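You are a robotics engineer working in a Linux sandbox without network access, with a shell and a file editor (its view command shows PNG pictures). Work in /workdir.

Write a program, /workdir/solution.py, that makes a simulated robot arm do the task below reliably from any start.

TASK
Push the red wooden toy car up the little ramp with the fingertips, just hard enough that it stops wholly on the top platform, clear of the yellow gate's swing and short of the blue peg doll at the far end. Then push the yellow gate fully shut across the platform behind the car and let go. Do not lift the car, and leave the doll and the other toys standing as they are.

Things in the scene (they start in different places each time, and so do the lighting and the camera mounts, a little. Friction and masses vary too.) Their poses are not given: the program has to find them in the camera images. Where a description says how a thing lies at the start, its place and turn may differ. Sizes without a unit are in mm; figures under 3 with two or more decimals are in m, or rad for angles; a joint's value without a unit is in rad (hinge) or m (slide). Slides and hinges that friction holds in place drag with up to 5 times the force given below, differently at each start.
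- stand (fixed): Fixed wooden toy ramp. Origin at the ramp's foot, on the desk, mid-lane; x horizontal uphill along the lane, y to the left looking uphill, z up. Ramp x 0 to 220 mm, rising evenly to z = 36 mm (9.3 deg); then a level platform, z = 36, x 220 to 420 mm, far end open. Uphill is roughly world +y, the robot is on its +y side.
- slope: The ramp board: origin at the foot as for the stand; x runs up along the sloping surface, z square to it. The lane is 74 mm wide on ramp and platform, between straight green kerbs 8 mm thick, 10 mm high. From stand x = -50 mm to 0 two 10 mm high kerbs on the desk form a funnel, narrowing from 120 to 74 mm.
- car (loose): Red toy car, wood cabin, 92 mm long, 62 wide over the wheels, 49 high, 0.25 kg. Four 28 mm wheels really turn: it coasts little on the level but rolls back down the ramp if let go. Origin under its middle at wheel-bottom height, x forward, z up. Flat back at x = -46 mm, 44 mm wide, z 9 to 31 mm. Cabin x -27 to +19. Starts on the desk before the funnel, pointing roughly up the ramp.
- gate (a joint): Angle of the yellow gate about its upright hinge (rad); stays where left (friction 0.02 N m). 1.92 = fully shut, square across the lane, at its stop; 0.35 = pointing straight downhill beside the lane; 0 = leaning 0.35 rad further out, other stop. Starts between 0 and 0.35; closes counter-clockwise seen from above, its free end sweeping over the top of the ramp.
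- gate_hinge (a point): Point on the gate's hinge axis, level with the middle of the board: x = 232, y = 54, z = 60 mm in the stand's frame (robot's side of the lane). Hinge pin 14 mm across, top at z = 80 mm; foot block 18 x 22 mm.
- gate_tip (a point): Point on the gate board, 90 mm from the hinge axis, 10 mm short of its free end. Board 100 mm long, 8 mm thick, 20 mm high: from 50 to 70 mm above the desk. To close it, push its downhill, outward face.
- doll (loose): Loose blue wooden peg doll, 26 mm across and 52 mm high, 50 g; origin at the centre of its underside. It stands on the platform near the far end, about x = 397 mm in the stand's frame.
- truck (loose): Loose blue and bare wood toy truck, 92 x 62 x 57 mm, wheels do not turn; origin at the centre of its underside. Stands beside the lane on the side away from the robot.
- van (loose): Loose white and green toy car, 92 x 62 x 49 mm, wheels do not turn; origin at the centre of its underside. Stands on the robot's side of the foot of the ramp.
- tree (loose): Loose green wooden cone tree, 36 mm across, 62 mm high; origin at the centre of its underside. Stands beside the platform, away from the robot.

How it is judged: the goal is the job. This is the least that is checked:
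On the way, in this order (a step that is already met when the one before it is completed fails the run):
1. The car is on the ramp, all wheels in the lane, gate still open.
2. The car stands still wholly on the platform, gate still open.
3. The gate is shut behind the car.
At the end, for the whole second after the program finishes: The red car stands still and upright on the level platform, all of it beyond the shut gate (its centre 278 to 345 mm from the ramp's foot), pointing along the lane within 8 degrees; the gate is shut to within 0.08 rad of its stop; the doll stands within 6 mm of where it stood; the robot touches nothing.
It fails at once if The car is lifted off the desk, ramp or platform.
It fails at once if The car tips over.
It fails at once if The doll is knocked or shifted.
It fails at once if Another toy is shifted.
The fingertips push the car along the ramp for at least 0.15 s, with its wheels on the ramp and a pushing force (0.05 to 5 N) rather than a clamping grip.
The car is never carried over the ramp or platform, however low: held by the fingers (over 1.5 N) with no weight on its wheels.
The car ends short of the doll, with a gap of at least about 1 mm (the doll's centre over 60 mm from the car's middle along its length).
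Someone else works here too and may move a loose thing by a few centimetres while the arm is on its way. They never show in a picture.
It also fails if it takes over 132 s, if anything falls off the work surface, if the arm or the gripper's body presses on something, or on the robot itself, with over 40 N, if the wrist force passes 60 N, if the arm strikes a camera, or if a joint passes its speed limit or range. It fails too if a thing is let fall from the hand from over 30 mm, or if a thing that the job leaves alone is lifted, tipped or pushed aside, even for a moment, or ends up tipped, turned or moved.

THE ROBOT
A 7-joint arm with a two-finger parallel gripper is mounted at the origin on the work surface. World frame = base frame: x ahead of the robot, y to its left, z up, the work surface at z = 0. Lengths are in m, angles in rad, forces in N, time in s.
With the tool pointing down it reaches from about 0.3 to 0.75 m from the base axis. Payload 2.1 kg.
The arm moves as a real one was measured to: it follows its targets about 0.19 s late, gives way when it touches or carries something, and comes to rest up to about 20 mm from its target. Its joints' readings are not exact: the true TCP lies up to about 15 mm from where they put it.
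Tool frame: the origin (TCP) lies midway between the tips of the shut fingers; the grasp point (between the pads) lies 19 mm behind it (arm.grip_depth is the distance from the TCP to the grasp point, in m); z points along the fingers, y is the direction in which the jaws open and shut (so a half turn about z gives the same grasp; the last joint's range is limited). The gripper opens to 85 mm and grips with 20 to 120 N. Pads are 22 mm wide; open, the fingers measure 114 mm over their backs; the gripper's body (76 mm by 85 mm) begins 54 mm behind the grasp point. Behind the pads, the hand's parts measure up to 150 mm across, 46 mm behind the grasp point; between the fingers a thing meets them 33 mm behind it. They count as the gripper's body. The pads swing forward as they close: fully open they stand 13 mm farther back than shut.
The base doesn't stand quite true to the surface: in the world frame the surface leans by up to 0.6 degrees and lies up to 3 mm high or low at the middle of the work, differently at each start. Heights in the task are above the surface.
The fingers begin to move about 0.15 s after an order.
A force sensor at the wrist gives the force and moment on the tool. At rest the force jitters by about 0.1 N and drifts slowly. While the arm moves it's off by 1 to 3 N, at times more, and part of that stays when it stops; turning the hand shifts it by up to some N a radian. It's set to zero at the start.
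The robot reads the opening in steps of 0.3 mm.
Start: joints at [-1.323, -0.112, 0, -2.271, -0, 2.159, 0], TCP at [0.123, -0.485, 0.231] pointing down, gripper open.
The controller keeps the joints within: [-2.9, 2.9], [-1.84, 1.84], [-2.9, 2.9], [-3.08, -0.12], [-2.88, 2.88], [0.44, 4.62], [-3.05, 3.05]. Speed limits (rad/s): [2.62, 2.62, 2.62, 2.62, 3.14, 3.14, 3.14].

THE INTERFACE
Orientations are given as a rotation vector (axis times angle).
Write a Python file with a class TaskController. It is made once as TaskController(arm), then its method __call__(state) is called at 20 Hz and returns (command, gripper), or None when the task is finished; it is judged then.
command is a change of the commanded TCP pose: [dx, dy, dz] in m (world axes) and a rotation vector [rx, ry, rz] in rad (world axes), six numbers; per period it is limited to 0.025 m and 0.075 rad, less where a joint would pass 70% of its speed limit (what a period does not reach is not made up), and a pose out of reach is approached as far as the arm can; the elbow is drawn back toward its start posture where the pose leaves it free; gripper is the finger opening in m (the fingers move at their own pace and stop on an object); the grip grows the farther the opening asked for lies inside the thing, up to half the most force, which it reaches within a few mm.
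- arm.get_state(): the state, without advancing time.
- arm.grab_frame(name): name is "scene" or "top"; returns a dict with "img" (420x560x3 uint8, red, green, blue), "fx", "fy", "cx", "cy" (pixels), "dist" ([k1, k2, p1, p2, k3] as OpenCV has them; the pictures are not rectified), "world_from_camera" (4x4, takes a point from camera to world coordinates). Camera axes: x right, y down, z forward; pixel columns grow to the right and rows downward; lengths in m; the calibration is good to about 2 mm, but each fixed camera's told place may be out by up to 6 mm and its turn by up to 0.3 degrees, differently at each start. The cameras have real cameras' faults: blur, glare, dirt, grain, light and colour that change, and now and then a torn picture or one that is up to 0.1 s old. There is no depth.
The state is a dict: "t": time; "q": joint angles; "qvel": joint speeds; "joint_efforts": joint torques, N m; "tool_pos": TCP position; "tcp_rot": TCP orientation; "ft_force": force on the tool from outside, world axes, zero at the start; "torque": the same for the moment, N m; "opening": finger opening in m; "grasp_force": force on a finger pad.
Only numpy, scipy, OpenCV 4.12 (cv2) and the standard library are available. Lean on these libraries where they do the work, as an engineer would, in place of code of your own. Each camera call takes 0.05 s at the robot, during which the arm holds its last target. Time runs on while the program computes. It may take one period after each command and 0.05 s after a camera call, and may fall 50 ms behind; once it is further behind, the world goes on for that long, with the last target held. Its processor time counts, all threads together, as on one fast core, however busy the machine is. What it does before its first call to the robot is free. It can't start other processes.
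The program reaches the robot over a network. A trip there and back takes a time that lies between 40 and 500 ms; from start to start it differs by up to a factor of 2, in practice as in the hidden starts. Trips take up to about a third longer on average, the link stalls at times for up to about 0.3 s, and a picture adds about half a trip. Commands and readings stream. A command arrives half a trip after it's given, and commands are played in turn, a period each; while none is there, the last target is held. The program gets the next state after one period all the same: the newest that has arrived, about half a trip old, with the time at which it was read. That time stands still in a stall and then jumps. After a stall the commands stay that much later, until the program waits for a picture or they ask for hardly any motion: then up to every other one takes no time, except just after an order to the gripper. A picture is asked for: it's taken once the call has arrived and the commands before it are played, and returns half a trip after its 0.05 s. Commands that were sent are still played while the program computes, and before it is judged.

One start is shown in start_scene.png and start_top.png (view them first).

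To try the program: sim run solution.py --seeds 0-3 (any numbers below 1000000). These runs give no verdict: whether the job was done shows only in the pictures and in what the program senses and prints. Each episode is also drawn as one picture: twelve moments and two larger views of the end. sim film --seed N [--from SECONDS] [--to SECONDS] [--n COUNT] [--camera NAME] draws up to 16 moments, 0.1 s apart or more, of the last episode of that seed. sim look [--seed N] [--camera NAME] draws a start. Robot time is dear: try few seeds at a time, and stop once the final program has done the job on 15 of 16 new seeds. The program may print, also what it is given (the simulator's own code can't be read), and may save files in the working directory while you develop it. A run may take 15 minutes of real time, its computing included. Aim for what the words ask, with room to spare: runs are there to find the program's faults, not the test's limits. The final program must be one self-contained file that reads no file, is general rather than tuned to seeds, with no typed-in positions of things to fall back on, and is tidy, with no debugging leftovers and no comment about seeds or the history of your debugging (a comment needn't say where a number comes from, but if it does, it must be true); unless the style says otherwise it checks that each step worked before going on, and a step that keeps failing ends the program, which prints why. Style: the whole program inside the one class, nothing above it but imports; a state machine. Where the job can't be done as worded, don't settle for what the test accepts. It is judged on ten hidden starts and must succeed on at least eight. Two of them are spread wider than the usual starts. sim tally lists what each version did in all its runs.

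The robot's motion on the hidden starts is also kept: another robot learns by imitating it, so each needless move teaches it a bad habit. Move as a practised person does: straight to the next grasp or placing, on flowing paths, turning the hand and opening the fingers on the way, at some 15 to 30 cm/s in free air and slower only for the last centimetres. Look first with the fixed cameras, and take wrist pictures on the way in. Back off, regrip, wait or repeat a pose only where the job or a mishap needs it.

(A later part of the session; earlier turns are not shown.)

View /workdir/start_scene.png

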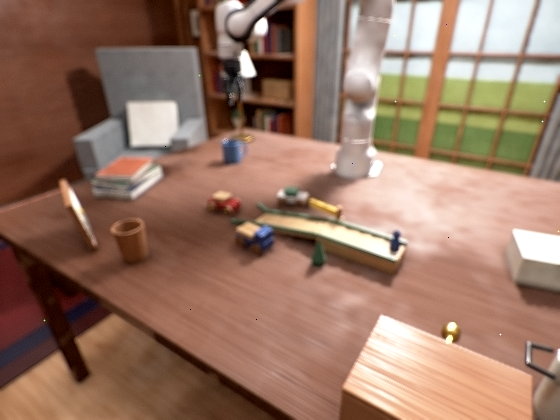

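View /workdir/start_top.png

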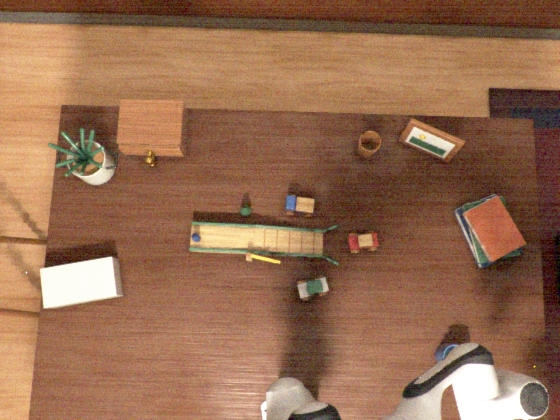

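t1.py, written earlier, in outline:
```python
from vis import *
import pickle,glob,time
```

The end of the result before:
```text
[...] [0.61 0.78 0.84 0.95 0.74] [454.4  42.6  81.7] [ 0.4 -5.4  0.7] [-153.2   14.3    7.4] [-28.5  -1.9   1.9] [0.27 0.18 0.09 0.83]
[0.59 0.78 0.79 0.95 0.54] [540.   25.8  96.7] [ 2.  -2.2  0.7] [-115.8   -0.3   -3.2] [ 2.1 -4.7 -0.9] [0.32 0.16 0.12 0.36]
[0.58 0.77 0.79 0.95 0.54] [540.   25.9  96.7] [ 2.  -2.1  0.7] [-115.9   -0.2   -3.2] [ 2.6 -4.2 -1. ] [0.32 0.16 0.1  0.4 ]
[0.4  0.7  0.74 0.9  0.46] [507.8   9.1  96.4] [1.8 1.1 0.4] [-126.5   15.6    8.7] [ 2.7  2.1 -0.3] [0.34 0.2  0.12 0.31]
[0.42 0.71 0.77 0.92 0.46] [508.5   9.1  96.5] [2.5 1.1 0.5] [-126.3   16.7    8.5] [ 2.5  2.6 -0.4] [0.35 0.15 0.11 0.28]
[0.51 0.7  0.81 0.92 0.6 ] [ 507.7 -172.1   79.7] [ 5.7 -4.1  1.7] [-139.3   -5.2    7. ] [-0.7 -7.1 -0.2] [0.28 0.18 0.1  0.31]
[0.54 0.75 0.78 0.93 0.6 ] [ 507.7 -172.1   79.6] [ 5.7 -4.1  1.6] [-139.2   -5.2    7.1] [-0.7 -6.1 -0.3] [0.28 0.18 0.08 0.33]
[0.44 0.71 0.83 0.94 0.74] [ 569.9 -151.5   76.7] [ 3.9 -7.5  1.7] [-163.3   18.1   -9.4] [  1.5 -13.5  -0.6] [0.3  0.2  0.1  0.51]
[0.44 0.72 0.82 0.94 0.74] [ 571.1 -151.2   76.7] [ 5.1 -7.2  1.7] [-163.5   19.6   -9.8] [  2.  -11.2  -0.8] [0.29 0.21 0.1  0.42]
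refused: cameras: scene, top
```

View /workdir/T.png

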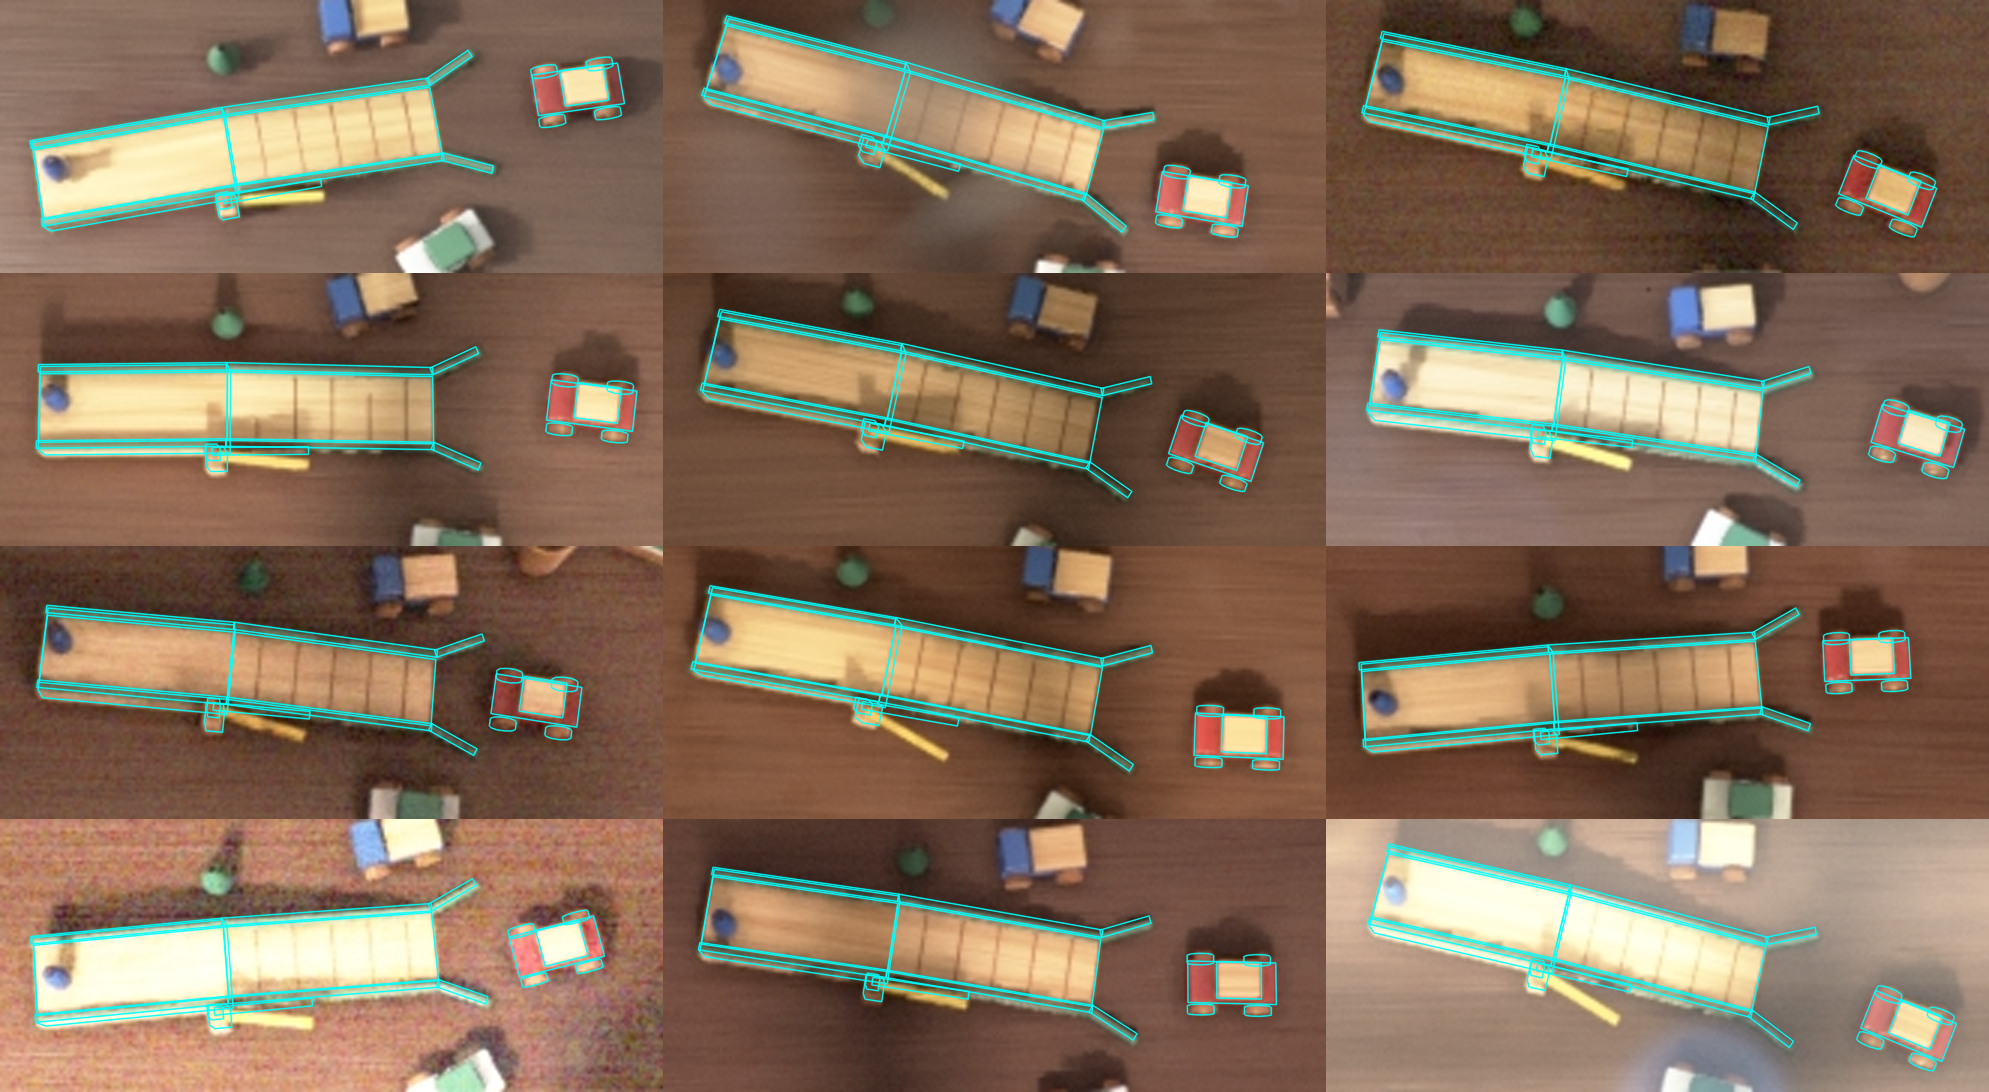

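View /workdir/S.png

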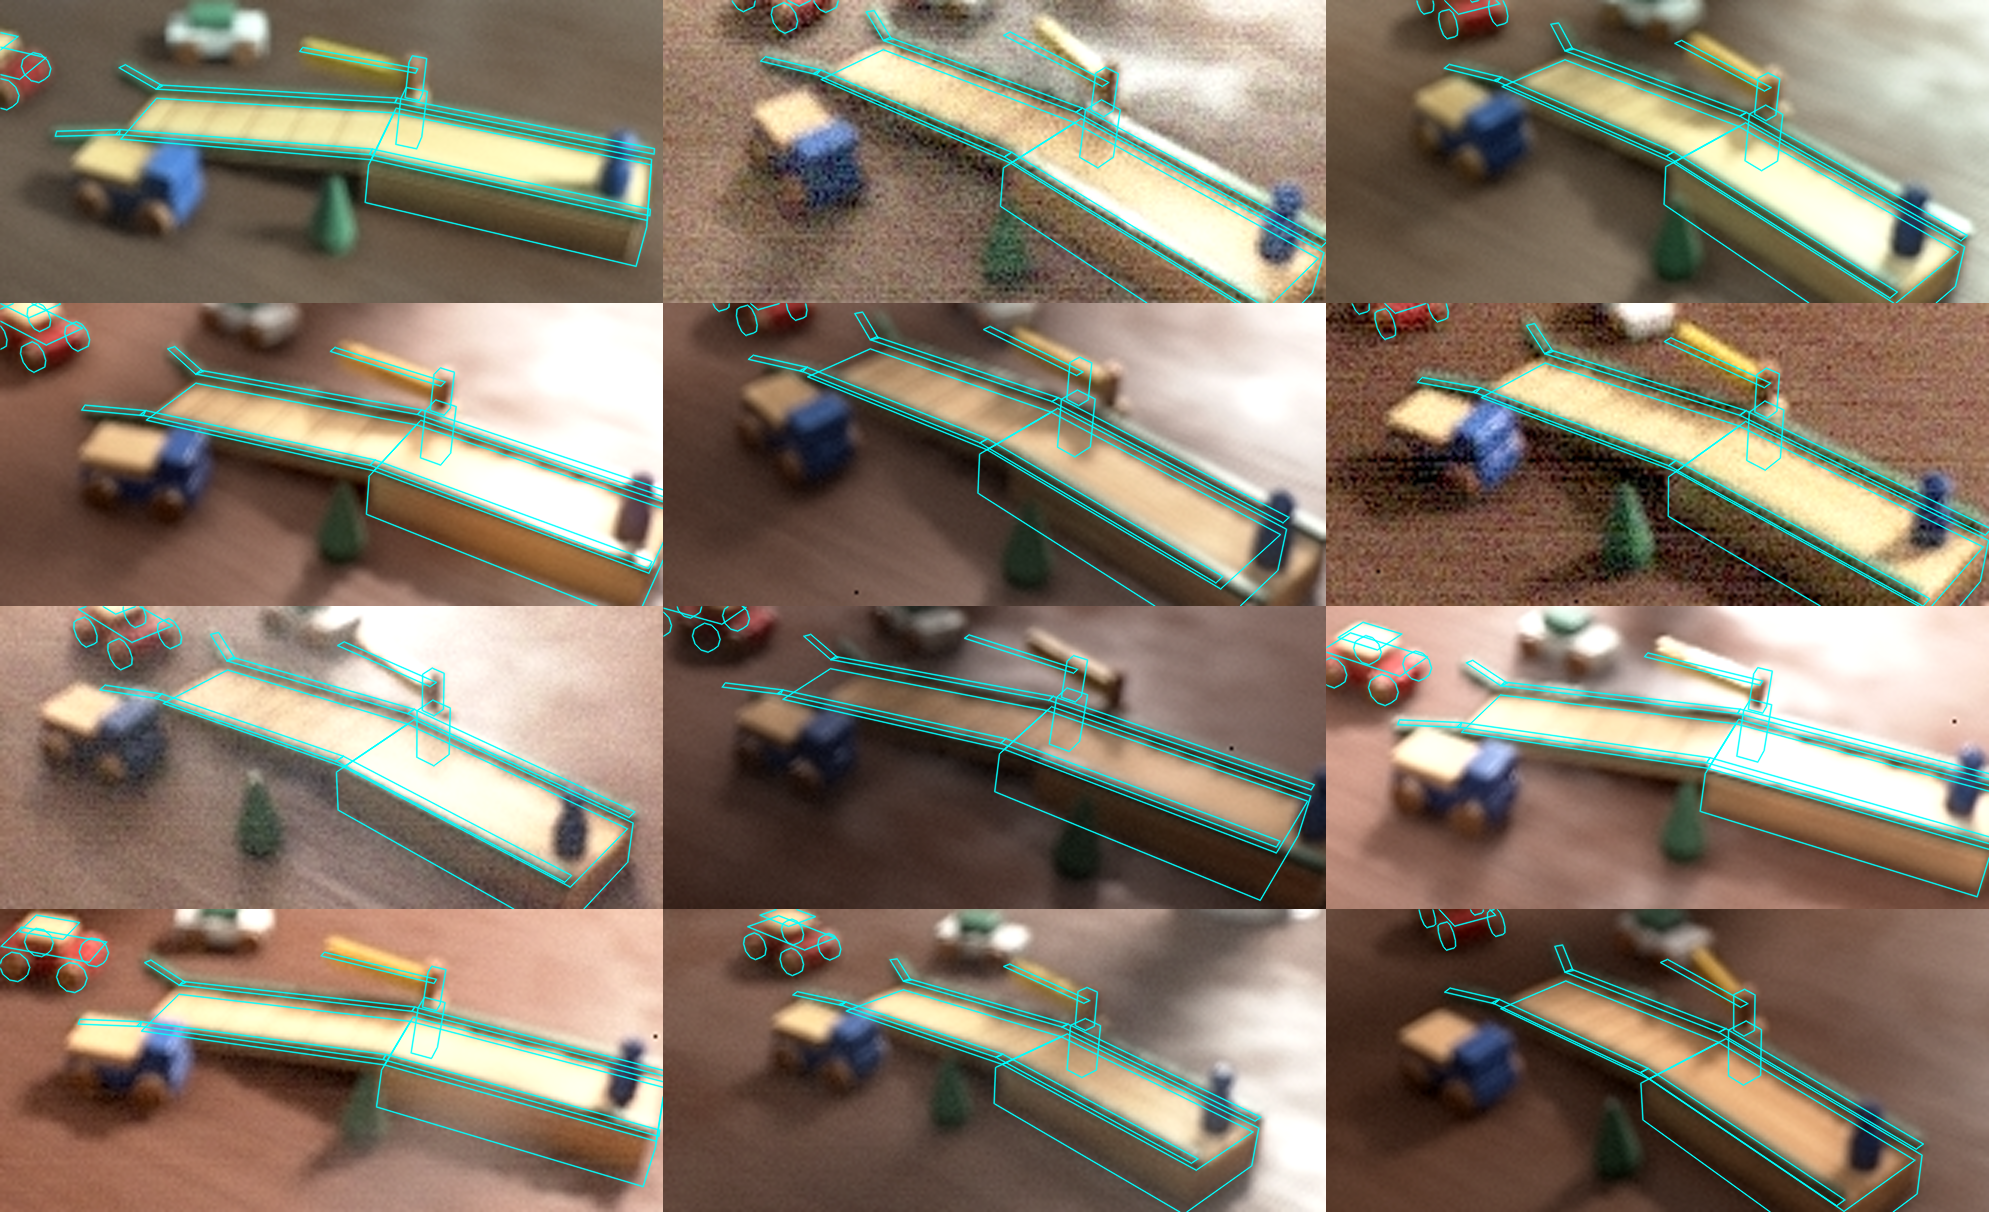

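```bash
cd /workdir; cat vis.py > probe2.py; cat >> probe2.py <<'E'

import pickle,time
class TaskController(Vis):
    def __init__(s, arm):
        s.arm=arm; s.g=None; s.log=[]; s.fr=[]; cv2.setNumThreads(1)
    def __call__(s, st):
        s.st=st
        if s.g is None:
            s.p=st['tool_pos']*1000; s.R=Rotation.from_rotvec(st['tcp_rot']); s.g=s.run()
        r=next(s.g,None)
        s.log.append((st,s.p.copy(),s.R.as_rotvec()))
        if r is None: pickle.dump((s.log,s.fr,s.S,s.c),open('data/m_%d.pkl'%time.time_ns(),'wb'))
        return r
    def grab(s):
        for n in('top','scene'):
            f=s.arm.grab_frame(n); f['st']=s.arm.get_state(); f['i']=len(s.log); s.fr.append(f)
    def move(s,p,R,T,hold=20):
        p0,R0=s.p.copy(),s.R; n=int(T*20); d=(R*R0.inv()).as_rotvec(); p=s.apply(s.S,p)
        for i in range(1,n+1+hold):
            u=min(i/n,1); u=u*u*(3-2*u)
            q=p0+(p-p0)*u; Q=Rotation.from_rotvec(d*u)*R0
            c=np.r_[(q-s.p)/1000,(Q*s.R.inv()).as_rotvec()]; s.p,s.R=q,Q
            yield c,0.
    def run(V):
        V.grab(); v=V.view(V.fr[0])
        sp=V.stand_parts(); cp=V.car_parts()
        s,p0=V.search(v,sp,np.eye(4),(330,800),(-380,100),25,np.radians(np.arange(54,127,3)),4.)
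        p,q=V.fit(v,lambda p:V.placed(V.pose(*p),sp),p0,(1,1,.004))
        S=V.S=V.pose(*p)
        s2,c0=V.search(v,cp,S,(-280,-30),(-120,120),35,np.radians(np.arange(-42,43,6)))
        c,q2=V.fit(v,lambda p:V.placed(S@V.pose(*p),cp),c0,(1,1,.025)); V.c=c
        def rot(t): return Rotation.from_euler('ZY',[p[2],np.pi-np.radians(t)])
        b=V.apply(V.pose(*c),(-90,0,70))
        yield from V.move(b,rot(30),2.5); V.grab()
        b[2]=35
        yield from V.move(b,rot(30),1); V.grab()
        b[2]=90
        yield from V.move(b,rot(30),1)
        yield from V.move((260,0,110),rot(30),6); V.grab()
        yield from V.move((170,110,120),rot(0),2); V.grab()
E
sim run probe2.py --seeds 1-3; ls pics; cat > t2.py <<'E'
from t1 import *
np.set_printoptions(suppress=True,precision=1,linewidth=170)
rows=[]
for f in sorted(glob.glob('data/m_*.pkl')):
    log,fr,S,c=pickle.load(open(f,'rb'))
    print(f,c)
    for i,(st,p,r) in enumerate(log):
        if i%10==0: print(i,round(st['t'],2),V.apply(np.linalg.inv(S),p),(st['tool_pos']*1000-p)@S[:3,:3],np.degrees((Rotation.from_rotvec(st['tcp_rot'])*Rotation.from_rotvec(r).inv()).as_rotvec())@S[:3,:3],st['ft_force']@S[:3,:3],st['q'])
    for j in (0,1):
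        row=[]
        for g in fr[2+j::2]:
            T=np.eye(4);T[:3,:3]=Rotation.from_rotvec(g['st']['tcp_rot']).as_matrix();T[:3,3]=g['st']['tool_pos']*1000
            row.append(draw(V.view(g),V.placed(T,[('f',V.box(-11,11,-7,7,-37,0))]),V.apply(T,(0,0,-20)),(40,27),6))
        rows.append(np.hstack(row))
cv2.imwrite('z.png',np.vstack(rows))
E
python3 t2.py
```

View /workdir/z.png

```text
seed 1: ran (25.47 s, 0.35 s of it while the program computed)
  peaks (forces smoothed over 0.04 s; joint_speed as a share of its limit): {'wrist_N': 0.95, 'joint_speed': 0.31}
seed 2: ran (26.65 s, 0.33 s of it while the program computed)
  peaks (forces smoothed over 0.04 s; joint_speed as a share of its limit): {'wrist_N': 0.76, 'joint_speed': 0.17}
seed 3: ran (27.44 s, 0.31 s of it while the program computed)
  peaks (forces smoothed over 0.04 s; joint_speed as a share of its limit): {'wrist_N': 0.86, 'joint_speed': 0.23}
seed 1 drawn, picture: /workdir/pics/film_15_1.png
seed 2 drawn, picture: /workdir/pics/film_15_2.png
seed 3 drawn, picture: /workdir/pics/film_15_3.png
3 run
film_15_1.png
film_15_2.png
film_15_3.png
data/m_1799188084174528213.pkl [-151.4   -1.5   -0. ]
0 0.0 [-363.4  523.6  228.8] [-0.1  0.6  0.2] [-0.  0.  0.] [0. 0. 0.] [-1.3 -0.1  0.  -2.3  0.   2.2 -0. ]
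10 1.9 [-348.4  459.5  209.3] [-15.1  64.7  19.7] [-0.1  3.7  0.4] [-0.1 -0.2 -0.1] [-1.3 -0.1  0.  -2.3 -0.   2.2 -0. ]
20 2.42 [-317.   325.2  168.4] [-41.7 167.7  50.6] [-0.1 10.2  1.9] [-0.5  0.8  0.2] [-1.3 -0.1  0.  -2.3  0.   2.2  0.1]
30 2.92 [-280.8  170.8  121.4] [-44.  203.7  59.8] [-0.4 13.1  2.3] [-0.3  0.8 -0. ] [-1.2  0.   0.1 -2.2  0.   2.1  0.3]
40 3.39 [-251.8   46.5   83.6] [-37.8 185.   55.4] [-0.7 12.3  2.2] [-0.7 -0.2 -0.3] [-1.   0.3  0.2 -2.   0.1  2.1  0.5]
50 3.91 [-241.3    1.8   70. ] [-14.8  87.5  23.5] [-0.5  6.6  1.6] [ 0.2  0.7 -0.6] [-0.8  0.6  0.2 -1.6  0.1  1.9  0.7]
60 4.42 [-241.3    1.8   70. ] [-0.1  9.8 -4.6] [-0.3  2.   1.2] [-0.3 -0.8 -0.2] [-0.7  0.9  0.2 -1.3  0.2  1.8  0.8]
70 4.84 [-241.3    1.8   69.7] [-2.8  2.4 -5.1] [-0.7  1.4  0.9] [-0.  -0.2 -0.1] [-0.7  0.9  0.2 -1.2  0.2  1.8  0.8]
80 6.65 [-241.3    1.8   49.9] [-3.1  2.1 14.9] [-0.6  1.3  0.6] [ 0.1  0.1 -0.1] [-0.7  0.9  0.2 -1.2  0.2  1.8  0.8]
90 7.17 [-241.3    1.8   35. ] [-1.4  4.4 22.5] [-0.1  1.   0.5] [ 0.3  0.1 -0.2] [-0.7  0.9  0.2 -1.2  0.2  1.8  0.8]
100 7.62 [-241.3    1.8   35. ] [2.6 8.7 2.5] [1.  0.  0.4] [ 0.1  0.  -0.6] [-0.7  0.9  0.2 -1.2  0.2  1.8  0.8]
110 8.17 [-241.3    1.8   35.4] [ 2.   7.5 -0.7] [1.  0.1 0.2] [-0.1 -0.2 -0.1] [-0.7  0.9  0.2 -1.2  0.2  1.8  0.8]
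120 9.93 [-241.3    1.8   66.6] [  2.    7.4 -32.1] [1.  0.1 0.1] [ 0.1 -0.2 -0. ] [-0.7  0.9  0.2 -1.2  0.2  1.8  0.8]
130 10.44 [-241.3    1.8   90. ] [ -3.3   0.5 -46.3] [ 0.   0.8 -0.1] [-0.1 -0.1 -0.1] [-0.7  0.9  0.2 -1.2  0.2  1.8  0.8]
140 10.96 [-241.3    1.8   90. ] [ -5.4  -2.3 -10.5] [-0.7  1.3  0.5] [ 0.2 -0.2  0.6] [-0.7  0.9  0.2 -1.2  0.2  1.7  0.8]
150 11.45 [-241.2    1.8   90. ] [-5.6 -2.  -8.9] [-0.7  1.3  0.5] [-0.2 -0.2 -0.3] [-0.7  0.9  0.2 -1.2  0.2  1.7  0.8]
160 11.93 [-229.5    1.7   90.5] [-17.5  -1.9  -9.3] [-0.7  1.2  0.5] [-0.2 -0.1 -0.4] [-0.7  0.9  0.2 -1.2  0.2  1.7  0.8]
170 12.47 [-200.6    1.6   91.6] [-41.4  -4.8 -10.3] [-0.8  1.   0.7] [-0.2 -0.1  0.2] [-0.7  0.9  0.2 -1.2  0.2  1.7  0.8]
180 12.93 [-158.2    1.5   93.3] [-60.2  -3.   -9.4] [-0.2 -0.1  1.5] [-0.4 -0.5  0.2] [-0.7  0.8  0.2 -1.3  0.2  1.7  0.8]
190 13.43 [-105.7    1.3   95.4] [-79.7  -2.7 -10.1] [ 0.  -0.   1.7] [-0.2  0.1 -0.2] [-0.6  0.8  0.2 -1.4  0.3  1.8  0.8]
200 13.93 [-46.6   1.1  97.8] [-91.3  -4.4 -10.8] [ 0.1 -0.2  1.7] [-0.  -0.1 -0.2] [-0.6  0.7  0.2 -1.6  0.3  1.9  0.8]
210 14.45 [ 15.6   0.9 100.2] [-93.6  -4.7 -10.4] [ 0.1 -0.3  1.7] [ 0.6  0.5 -0.4] [-0.6  0.6  0.2 -1.7  0.3  2.   0.8]
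220 14.94 [ 77.5   0.7 102.7] [-93.7  -4.6 -10. ] [ 0.2 -0.4  1.8] [-0.5  0.4 -0.6] [-0.5  0.5  0.3 -1.9  0.4  2.1  0.9]
230 15.43 [135.6   0.4 105. ] [-90.   -4.1  -9.6] [ 0.3 -0.4  1.8] [-0.8 -0.1  0.4] [-0.4  0.4  0.3 -2.   0.4  2.1  0.9]
240 15.96 [186.3   0.3 107.1] [-75.7  -3.3  -8.7] [ 0.4 -0.4  1.8] [-0.3  0.   0.2] [-0.4  0.4  0.3 -2.1  0.5  2.2  1. ]
250 16.43 [226.3   0.1 108.7] [-63.7  -2.7  -8.1] [ 0.4 -0.3  1.8] [ 0.  -0.1 -0.2] [-0.3  0.3  0.3 -2.1  0.5  2.3  1. ]
260 16.96 [252.    0.  109.7] [-42.1  -2.2  -7.3] [ 0.5 -0.2  1.8] [-0.3 -0.3  0.3] [-0.2  0.3  0.3 -2.1  0.6  2.3  1.1]
270 17.46 [260.   0. 110.] [-17.7  -2.   -6.3] [ 0.5 -0.2  1.8] [-0.1 -0.2  0. ] [-0.1  0.3  0.3 -2.2  0.6  2.3  1.1]
280 17.94 [260.   0. 110.] [-0.8 -1.8 -5.5] [ 0.5 -0.3  1.9] [ 0.1 -0.3 -0.2] [-0.1  0.3  0.3 -2.2  0.6  2.3  1.1]
290 18.43 [259.8   0.2 110. ] [-0.5 -2.3 -5.9] [ 0.5 -0.2  1.6] [-0.1  0.1 -0.1] [-0.1  0.3  0.3 -2.2  0.6  2.3  1.1]
300 20.27 [243.3  20.4 111.9] [ 16.  -22.9  -8. ] [ 0.6 -5.5  1.3] [-0.2 -0.  -0.3] [-0.   0.3  0.3 -2.2  0.6  2.3  1.1]
310 20.75 [211.6  59.1 115.4] [ 42.7 -55.1 -11.2] [  0.6 -14.7   1.2] [-0.1 -0.2 -0.7] [-0.   0.3  0.3 -2.2  0.6  2.4  1.1]
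320 21.3 [181.6  95.8 118.7] [ 42.3 -55.2 -11.1] [  1.2 -14.1   1.1] [-0.  -0.5  0. ] [ 0.   0.2  0.2 -2.3  0.4  2.4  1.3]
330 21.77 [170. 110. 120.] [ 22.5 -29.7  -8. ] [ 1.6 -7.4  1. ] [-0.2 -0.5 -0. ] [ 0.1  0.   0.2 -2.5  0.2  2.5  1.5]
340 22.28 [170. 110. 120.] [ 2.6 -2.6 -4.2] [ 1.7 -0.7  0.9] [-0.  -0.1  0.3] [ 0.1 -0.1  0.2 -2.5  0.   2.5  1.6]
350 22.73 [170. 110. 120.] [ 0.8 -0.4 -3.5] [ 1.6 -0.3  0.9] [ 0.  -0.  -0.1] [ 0.1 -0.1  0.1 -2.5  0.   2.5  1.6]
data/m_1799188085706392550.pkl [-134.5   10.9   -0.2]
0 0.0 [-483.4  337.3  228.8] [-0.3  0.4  0.2] [-0.  0.  0.] [0. 0. 0.] [-1.3 -0.1  0.  -2.3 -0.   2.2  0. ]
10 2.02 [-451.4  299.3  209.3] [-32.3  38.5  19.7] [-0.8  3.6  3.2] [-0.1  0.1  0. ] [-1.3 -0.1 -0.  -2.3 -0.   2.2 -0. ]
20 2.42 [-384.4  219.5  168.4] [-96.9 114.6  57.8] [-2.5 10.9  9.9] [-0.3  1.1  0.3] [-1.3 -0.1  0.  -2.3  0.   2.2  0. ]
30 3.03 [-307.3  127.8  121.4] [-116.   136.7   67.4] [-3.4 14.1 12.1] [-0.5 -0.1  0.7] [-1.2 -0.   0.1 -2.3  0.1  2.1  0.2]
40 3.5 [-245.3   54.    83.6] [-104.8  129.7   62.6] [-3.5 13.6 11.4] [-0.1  0.2  0.4] [-1.1  0.1  0.2 -2.2  0.2  2.1  0.5]
50 3.95 [-223.    27.5   70. ] [-61.1  78.3  34.8] [-2.4  8.7  7. ] [ 0.3 -0.6  0.3] [-1.   0.3  0.2 -2.1  0.3  2.1  0.6]
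60 4.53 [-223.    27.5   70. ] [-8.  13.2 -1.3] [-0.8  2.4  1.7] [-0.   0.3  0.2] [-0.9  0.5  0.2 -2.   0.4  2.1  0.8]
70 5.03 [-223.    27.5   69.7] [-4.9  4.  -5.1] [-0.8  1.7  1. ] [-0.   0.2 -0.3] [-0.9  0.5  0.2 -1.9  0.4  2.1  0.8]
80 7.05 [-223.    27.5   49.9] [-4.5  3.6 15. ] [-0.8  1.6  0.9] [-0.4  0.   0.1] [-0.9  0.5  0.2 -1.9  0.4  2.1  0.8]
90 7.58 [-223.    27.5   35. ] [-2.7  5.  26. ] [-0.5  1.3  0.9] [-0.2 -0.3  0.6] [-0.9  0.5  0.2 -1.9  0.4  2.1  0.8]
100 8.1 [-223.    27.5   35. ] [0.9 9.2 4. ] [0.8 0.2 0.7] [-0.3 -0.3  0.6] [-0.9  0.6  0.2 -1.9  0.4  2.1  0.8]
110 8.46 [-223.    27.5   35.4] [ 0.9  8.4 -0.4] [0.8 0.2 0.6] [-0.1 -0.3 -0.2] [-0.9  0.6  0.2 -1.9  0.4  2.1  0.8]
120 10.55 [-223.    27.5   66.6] [  0.6   7.9 -31.4] [0.8 0.2 0.6] [-0.2 -0.  -0.1] [-0.9  0.6  0.2 -1.9  0.4  2.1  0.8]
130 11.04 [-223.    27.5   90. ] [ -2.4   3.1 -50.8] [0.2 0.6 0.5] [-0.1 -0.  -0.3] [-0.9  0.6  0.2 -1.9  0.4  2.1  0.8]
140 11.54 [-223.    27.5   90. ] [ -4.7  -2.1 -16.8] [-0.8  1.1  1. ] [-0.4 -0.2  0.3] [-0.9  0.5  0.2 -1.9  0.4  2.1  0.8]
150 12.06 [-222.9   27.5   90. ] [-5.8 -2.  -8.5] [-0.9  1.2  1. ] [-0.3 -0.2 -0.2] [-0.9  0.5  0.2 -1.9  0.4  2.1  0.8]
160 12.56 [-211.5   26.9   90.5] [-17.   -1.3  -9.2] [-0.9  1.2  0.9] [-0.2 -0.1  0. ] [-0.9  0.5  0.2 -1.9  0.4  2.1  0.8]
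170 13.02 [-183.8   25.3   91.6] [-43.1  -0.5 -10.2] [-0.9  1.1  1. ] [-0.4 -0.  -0. ] [-0.9  0.5  0.2 -1.9  0.4  2.1  0.8]
180 13.53 [-142.9   23.    93.3] [-66.4  -2.  -11.7] [-0.5  0.5  1.3] [-0.   0.1 -0.2] [-0.9  0.5  0.2 -1.9  0.4  2.1  0.8]
190 14.02 [-92.3  20.1  95.4] [-83.4   1.9  -9.5] [ 0.3 -0.3  1.7] [-1.   0.2 -0.1] [-0.9  0.4  0.2 -2.   0.4  2.1  0.8]
200 14.51 [-35.4  16.8  97.8] [-95.    2.  -10.1] [ 0.3 -0.4  1.7] [-0.5  0.  -0.4] [-0.8  0.4  0.2 -2.   0.5  2.1  0.9]
210 15.05 [ 24.6  13.4 100.2] [-96.    1.9  -9.8] [ 0.4 -0.4  1.7] [-0.3  0.   0.1] [-0.7  0.4  0.3 -2.1  0.5  2.2  0.9]
220 15.55 [ 84.2  10.  102.7] [-96.    2.2  -9.7] [ 0.4 -0.3  1.8] [-0.2  0.1  0.1] [-0.7  0.3  0.3 -2.1  0.6  2.3  1. ]
230 16.05 [140.1   6.8 105. ] [-91.1   2.5  -9.4] [ 0.5 -0.2  1.8] [-0.3 -0.   0.1] [-0.6  0.3  0.3 -2.2  0.6  2.3  1.1]
240 16.48 [189.    4.  107.1] [-90.1   3.4  -8.9] [ 0.5 -0.1  1.8] [-0.6 -0.3 -0.5] [-0.5  0.3  0.3 -2.2  0.6  2.4  1.1]
250 16.99 [227.5   1.9 108.7] [-74.6   8.   -7.7] [0.4 0.5 1.7] [-0.3 -0.4 -0.4] [-0.4  0.3  0.4 -2.2  0.6  2.4  1.2]
260 17.54 [252.3   0.4 109.7] [-51.9  11.6  -2.6] [0.3 0.9 1.7] [ 0.1 -0.1  0.2] [-0.3  0.3  0.4 -2.1  0.6  2.5  1.3]
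270 18.04 [260.   0. 110.] [-25.7  10.5  -1.6] [0.3 0.7 1.6] [-0.8  0.1  0.2] [-0.2  0.3  0.4 -2.1  0.6  2.5  1.3]
280 18.45 [260.   0. 110.] [-8.5  9.5 -0.8] [0.3 0.5 1.6] [ 0.1 -0.   0. ] [-0.2  0.4  0.4 -2.1  0.6  2.5  1.4]
290 18.97 [259.8   0.2 110. ] [-5.   8.2 -1.3] [0.3 0.6 1.6] [ 0.1 -0.  -0.1] [-0.2  0.4  0.3 -2.1  0.6  2.5  1.4]
300 21.13 [243.3  20.4 111.9] [ 11.4 -12.7  -3.9] [ 0.3 -4.7  1.5] [-0.2  0.2 -0.1] [-0.2  0.4  0.3 -2.1  0.6  2.5  1.4]
310 21.68 [211.6  59.1 115.4] [ 41.  -49.5 -10.8] [  0.8 -13.7   1.2] [-0.3 -0.2  0.1] [-0.1  0.4  0.3 -2.1  0.6  2.5  1.4]
320 22.18 [181.6  95.8 118.7] [ 46.1 -56.3 -12.5] [  1.4 -14.3   1.1] [ 0.1 -0.   0.6] [-0.   0.3  0.2 -2.2  0.4  2.5  1.6]
330 22.68 [170. 110. 120.] [ 26.3 -33.   -9.6] [ 0.5 -7.3  0.9] [0.2 0.  0.3] [ 0.   0.2  0.2 -2.3  0.2  2.5  1.8]
340 23.11 [170. 110. 120.] [  8.7 -11.   -7.8] [ 0.1 -1.6  0.9] [-0.5  0.3  0. ] [ 0.1  0.1  0.1 -2.4  0.   2.5  2. ]
350 23.62 [170. 110. 120.] [ 4.1 -6.3 -6.7] [ 0.  -0.6  0.9] [-0.1 -0.   0.1] [ 0.1  0.1  0.1 -2.4  0.   2.5  2. ]
data/m_1799188086183439284.pkl [-167.8    2.6   -0.1]
0 0.0 [-431.9  463.4  228.8] [-0.2  0.5  0.2] [-0.  0.  0.] [0. 0. 0.] [-1.3 -0.1 -0.  -2.3  0.   2.2  0. ]
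10 2.02 [-410.4  408.4  209.3] [-21.7  55.6  19.7] [-0.4  3.7  1.6] [-0.  -0.1 -0. ] [-1.3 -0.1 -0.  -2.3  0.   2.2 -0. ]
20 2.62 [-365.3  293.1  168.4] [-64.2 163.   57.2] [-1.2 10.9  5.1] [-0.2  1.  -0.4] [-1.3 -0.1  0.  -2.3 -0.   2.2  0. ]
30 3.1 [-313.5  160.6  121.4] [-81.5 214.8  72.6] [-1.7 15.5  7. ] [-0.3  1.8 -0.4] [-1.2 -0.   0.1 -2.3  0.   2.2  0.2]
40 3.57 [-271.8   53.9   83.6] [-75.8 205.8  71.1] [-2.  15.2  6.7] [0.2 1.1 0.6] [-1.1  0.2  0.2 -2.1  0.1  2.1  0.4]
50 4.12 [-256.9   15.6   70. ] [-36.2 105.7  33.9] [-1.3  8.6  3.8] [-0.4 -0.6 -0.2] [-0.9  0.5  0.2 -1.8  0.2  2.   0.6]
60 4.62 [-256.9   15.6   70. ] [-5.4 21.   0.2] [-0.6  2.9  1.5] [ 0.1 -0.3 -0.6] [-0.8  0.7  0.2 -1.6  0.2  1.9  0.8]
70 5.12 [-256.9   15.6   69.7] [-3.5  3.4 -5.7] [-0.7  1.7  1. ] [-0.2 -0.3 -0.1] [-0.8  0.8  0.2 -1.5  0.2  1.9  0.8]
80 7.32 [-256.9   15.6   49.9] [-3.1  2.7 15.2] [-0.8  1.4  0.8] [ 0.1 -0.  -0.4] [-0.8  0.8  0.2 -1.5  0.2  1.9  0.8]
90 7.83 [-256.9   15.6   35. ] [-2.6  3.7 27.1] [-0.6  1.3  0.7] [-0.4  0.1  0.2] [-0.8  0.8  0.2 -1.5  0.3  1.9  0.8]
100 8.38 [-256.9   15.6   35. ] [1.9 9.1 4.5] [0.8 0.2 0.7] [-0.3  0.1 -0.2] [-0.8  0.8  0.2 -1.5  0.3  1.9  0.8]
110 8.83 [-256.9   15.6   35.4] [ 1.7  8.3 -0.7] [0.9 0.1 0.6] [-0.1  0.2  0. ] [-0.8  0.8  0.2 -1.5  0.3  1.9  0.8]
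120 10.93 [-256.9   15.6   66.6] [  1.5   7.9 -31.9] [0.9 0.2 0.5] [ 0.  -0.  -0.3] [-0.8  0.8  0.2 -1.5  0.3  1.9  0.8]
130 11.44 [-256.9   15.6   90. ] [ -1.2   4.  -51.6] [0.4 0.4 0.3] [ 0.1  0.3 -0.7] [-0.8  0.8  0.2 -1.4  0.3  1.9  0.8]
140 11.86 [-256.9   15.6   90. ] [ -5.2  -1.8 -26.9] [-0.7  1.1  0.6] [-0.  -0.2 -0.8] [-0.8  0.8  0.2 -1.4  0.3  1.9  0.8]
150 12.43 [-256.7   15.6   90. ] [-5.5 -2.2 -8.8] [-1.   1.3  1. ] [-0.4 -0.  -0.1] [-0.8  0.8  0.2 -1.4  0.3  1.9  0.8]
160 12.97 [-244.6   15.2   90.5] [-17.8  -1.7  -9.3] [-0.9  1.2  0.9] [-0.1 -0.1 -0.4] [-0.8  0.8  0.2 -1.4  0.3  1.9  0.8]
170 13.43 [-214.9   14.3   91.6] [-47.   -1.2 -10.3] [-1.   1.2  0.9] [-0.3 -0.2 -0.5] [-0.8  0.8  0.2 -1.4  0.3  1.9  0.8]
180 13.95 [-171.2   13.    93.3] [-74.9  -2.9 -12. ] [-0.6  0.4  1.3] [-0.2  0.2 -0.2] [-0.8  0.7  0.2 -1.5  0.3  1.9  0.8]
190 14.48 [-117.1   11.4   95.4] [-92.   -0.6 -10.4] [ 0.1 -0.1  1.7] [-0.1 -0.1 -0.6] [-0.7  0.7  0.2 -1.6  0.3  1.9  0.8]
200 14.93 [-56.1   9.5  97.8] [-109.7   -1.1  -11.1] [ 0.1 -0.2  1.7] [-0.5  0.5  0. ] [-0.7  0.6  0.2 -1.7  0.3  2.   0.8]
210 15.42 [  8.    7.6 100.2] [-118.6   -1.2  -11.2] [ 0.2 -0.3  1.7] [ 0.4 -0.3 -0.4] [-0.7  0.5  0.3 -1.8  0.4  2.   0.9]
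220 15.93 [ 71.8   5.7 102.7] [-125.4   -0.6  -11.3] [ 0.2 -0.4  1.7] [-0.6 -0.  -0.1] [-0.6  0.5  0.3 -1.9  0.4  2.1  0.9]
230 16.46 [131.7   3.9 105. ] [-115.6   -0.7  -10.5] [ 0.3 -0.4  1.8] [-0.4  0.3 -0.2] [-0.5  0.4  0.3 -2.   0.5  2.2  1. ]
240 16.97 [184.    2.3 107.1] [-102.7   -0.3   -9.9] [ 0.4 -0.3  1.8] [0.1 0.  0.3] [-0.4  0.4  0.3 -2.   0.5  2.2  1. ]
250 17.41 [225.2   1.  108.7] [-91.4  -0.1  -9.4] [ 0.4 -0.2  1.8] [-0.5 -0.  -0.5] [-0.4  0.4  0.3 -2.1  0.5  2.3  1.1]
260 17.98 [251.7   0.2 109.7] [-59.4  -0.3  -8.1] [ 0.5 -0.   1.8] [-0.4 -0.2 -0.4] [-0.3  0.4  0.4 -2.1  0.6  2.4  1.2]
270 18.36 [260.   0. 110.] [-38.    0.8  -7.1] [0.5 0.1 1.8] [ 0.4 -0.1 -0.1] [-0.2  0.4  0.4 -2.1  0.6  2.4  1.2]
280 18.99 [260.   0. 110.] [-6.3  3.5 -5.6] [0.4 0.3 1.8] [-0.  -0.1 -0.2] [-0.1  0.4  0.4 -2.1  0.6  2.4  1.3]
290 19.48 [259.8   0.2 110. ] [-1.8  4.  -6.4] [0.5 0.2 1.7] [-0.4 -0.  -0.2] [-0.1  0.4  0.3 -2.1  0.6  2.4  1.3]
300 21.64 [243.3  20.4 111.9] [ 14.5 -16.1  -9.9] [ 0.8 -5.1  1.3] [-0.1  0.1 -0.1] [-0.1  0.4  0.3 -2.1  0.6  2.4  1.3]
310 22.18 [211.6  59.1 115.4] [ 44.9 -55.4 -11.8] [  0.7 -15.2   1.2] [-0.2 -0.3 -0.1] [-0.1  0.4  0.3 -2.1  0.6  2.4  1.3]
320 22.64 [181.6  95.8 118.7] [ 54.4 -68.2 -13.2] [  1.2 -17.8   1.1] [ 0.  -0.5  0.2] [-0.   0.3  0.2 -2.2  0.5  2.4  1.4]
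330 23.18 [170. 110. 120.] [ 34.9 -44.3 -10.4] [  1.6 -11.2   1. ] [-0.6 -0.1  0. ] [ 0.1  0.2  0.2 -2.3  0.3  2.5  1.6]
340 23.62 [170. 110. 120.] [ 10.9 -14.3  -6.7] [ 1.4 -3.   0.9] [ 0.2 -0.3 -0. ] [ 0.1  0.1  0.2 -2.4  0.1  2.5  1.7]
350 24.21 [170. 110. 120.] [ 1.8 -2.7 -5. ] [ 1.1 -0.3  0.9] [ 0.1 -0.2 -0.2] [ 0.1  0.   0.1 -2.4  0.   2.5  1.8]
```

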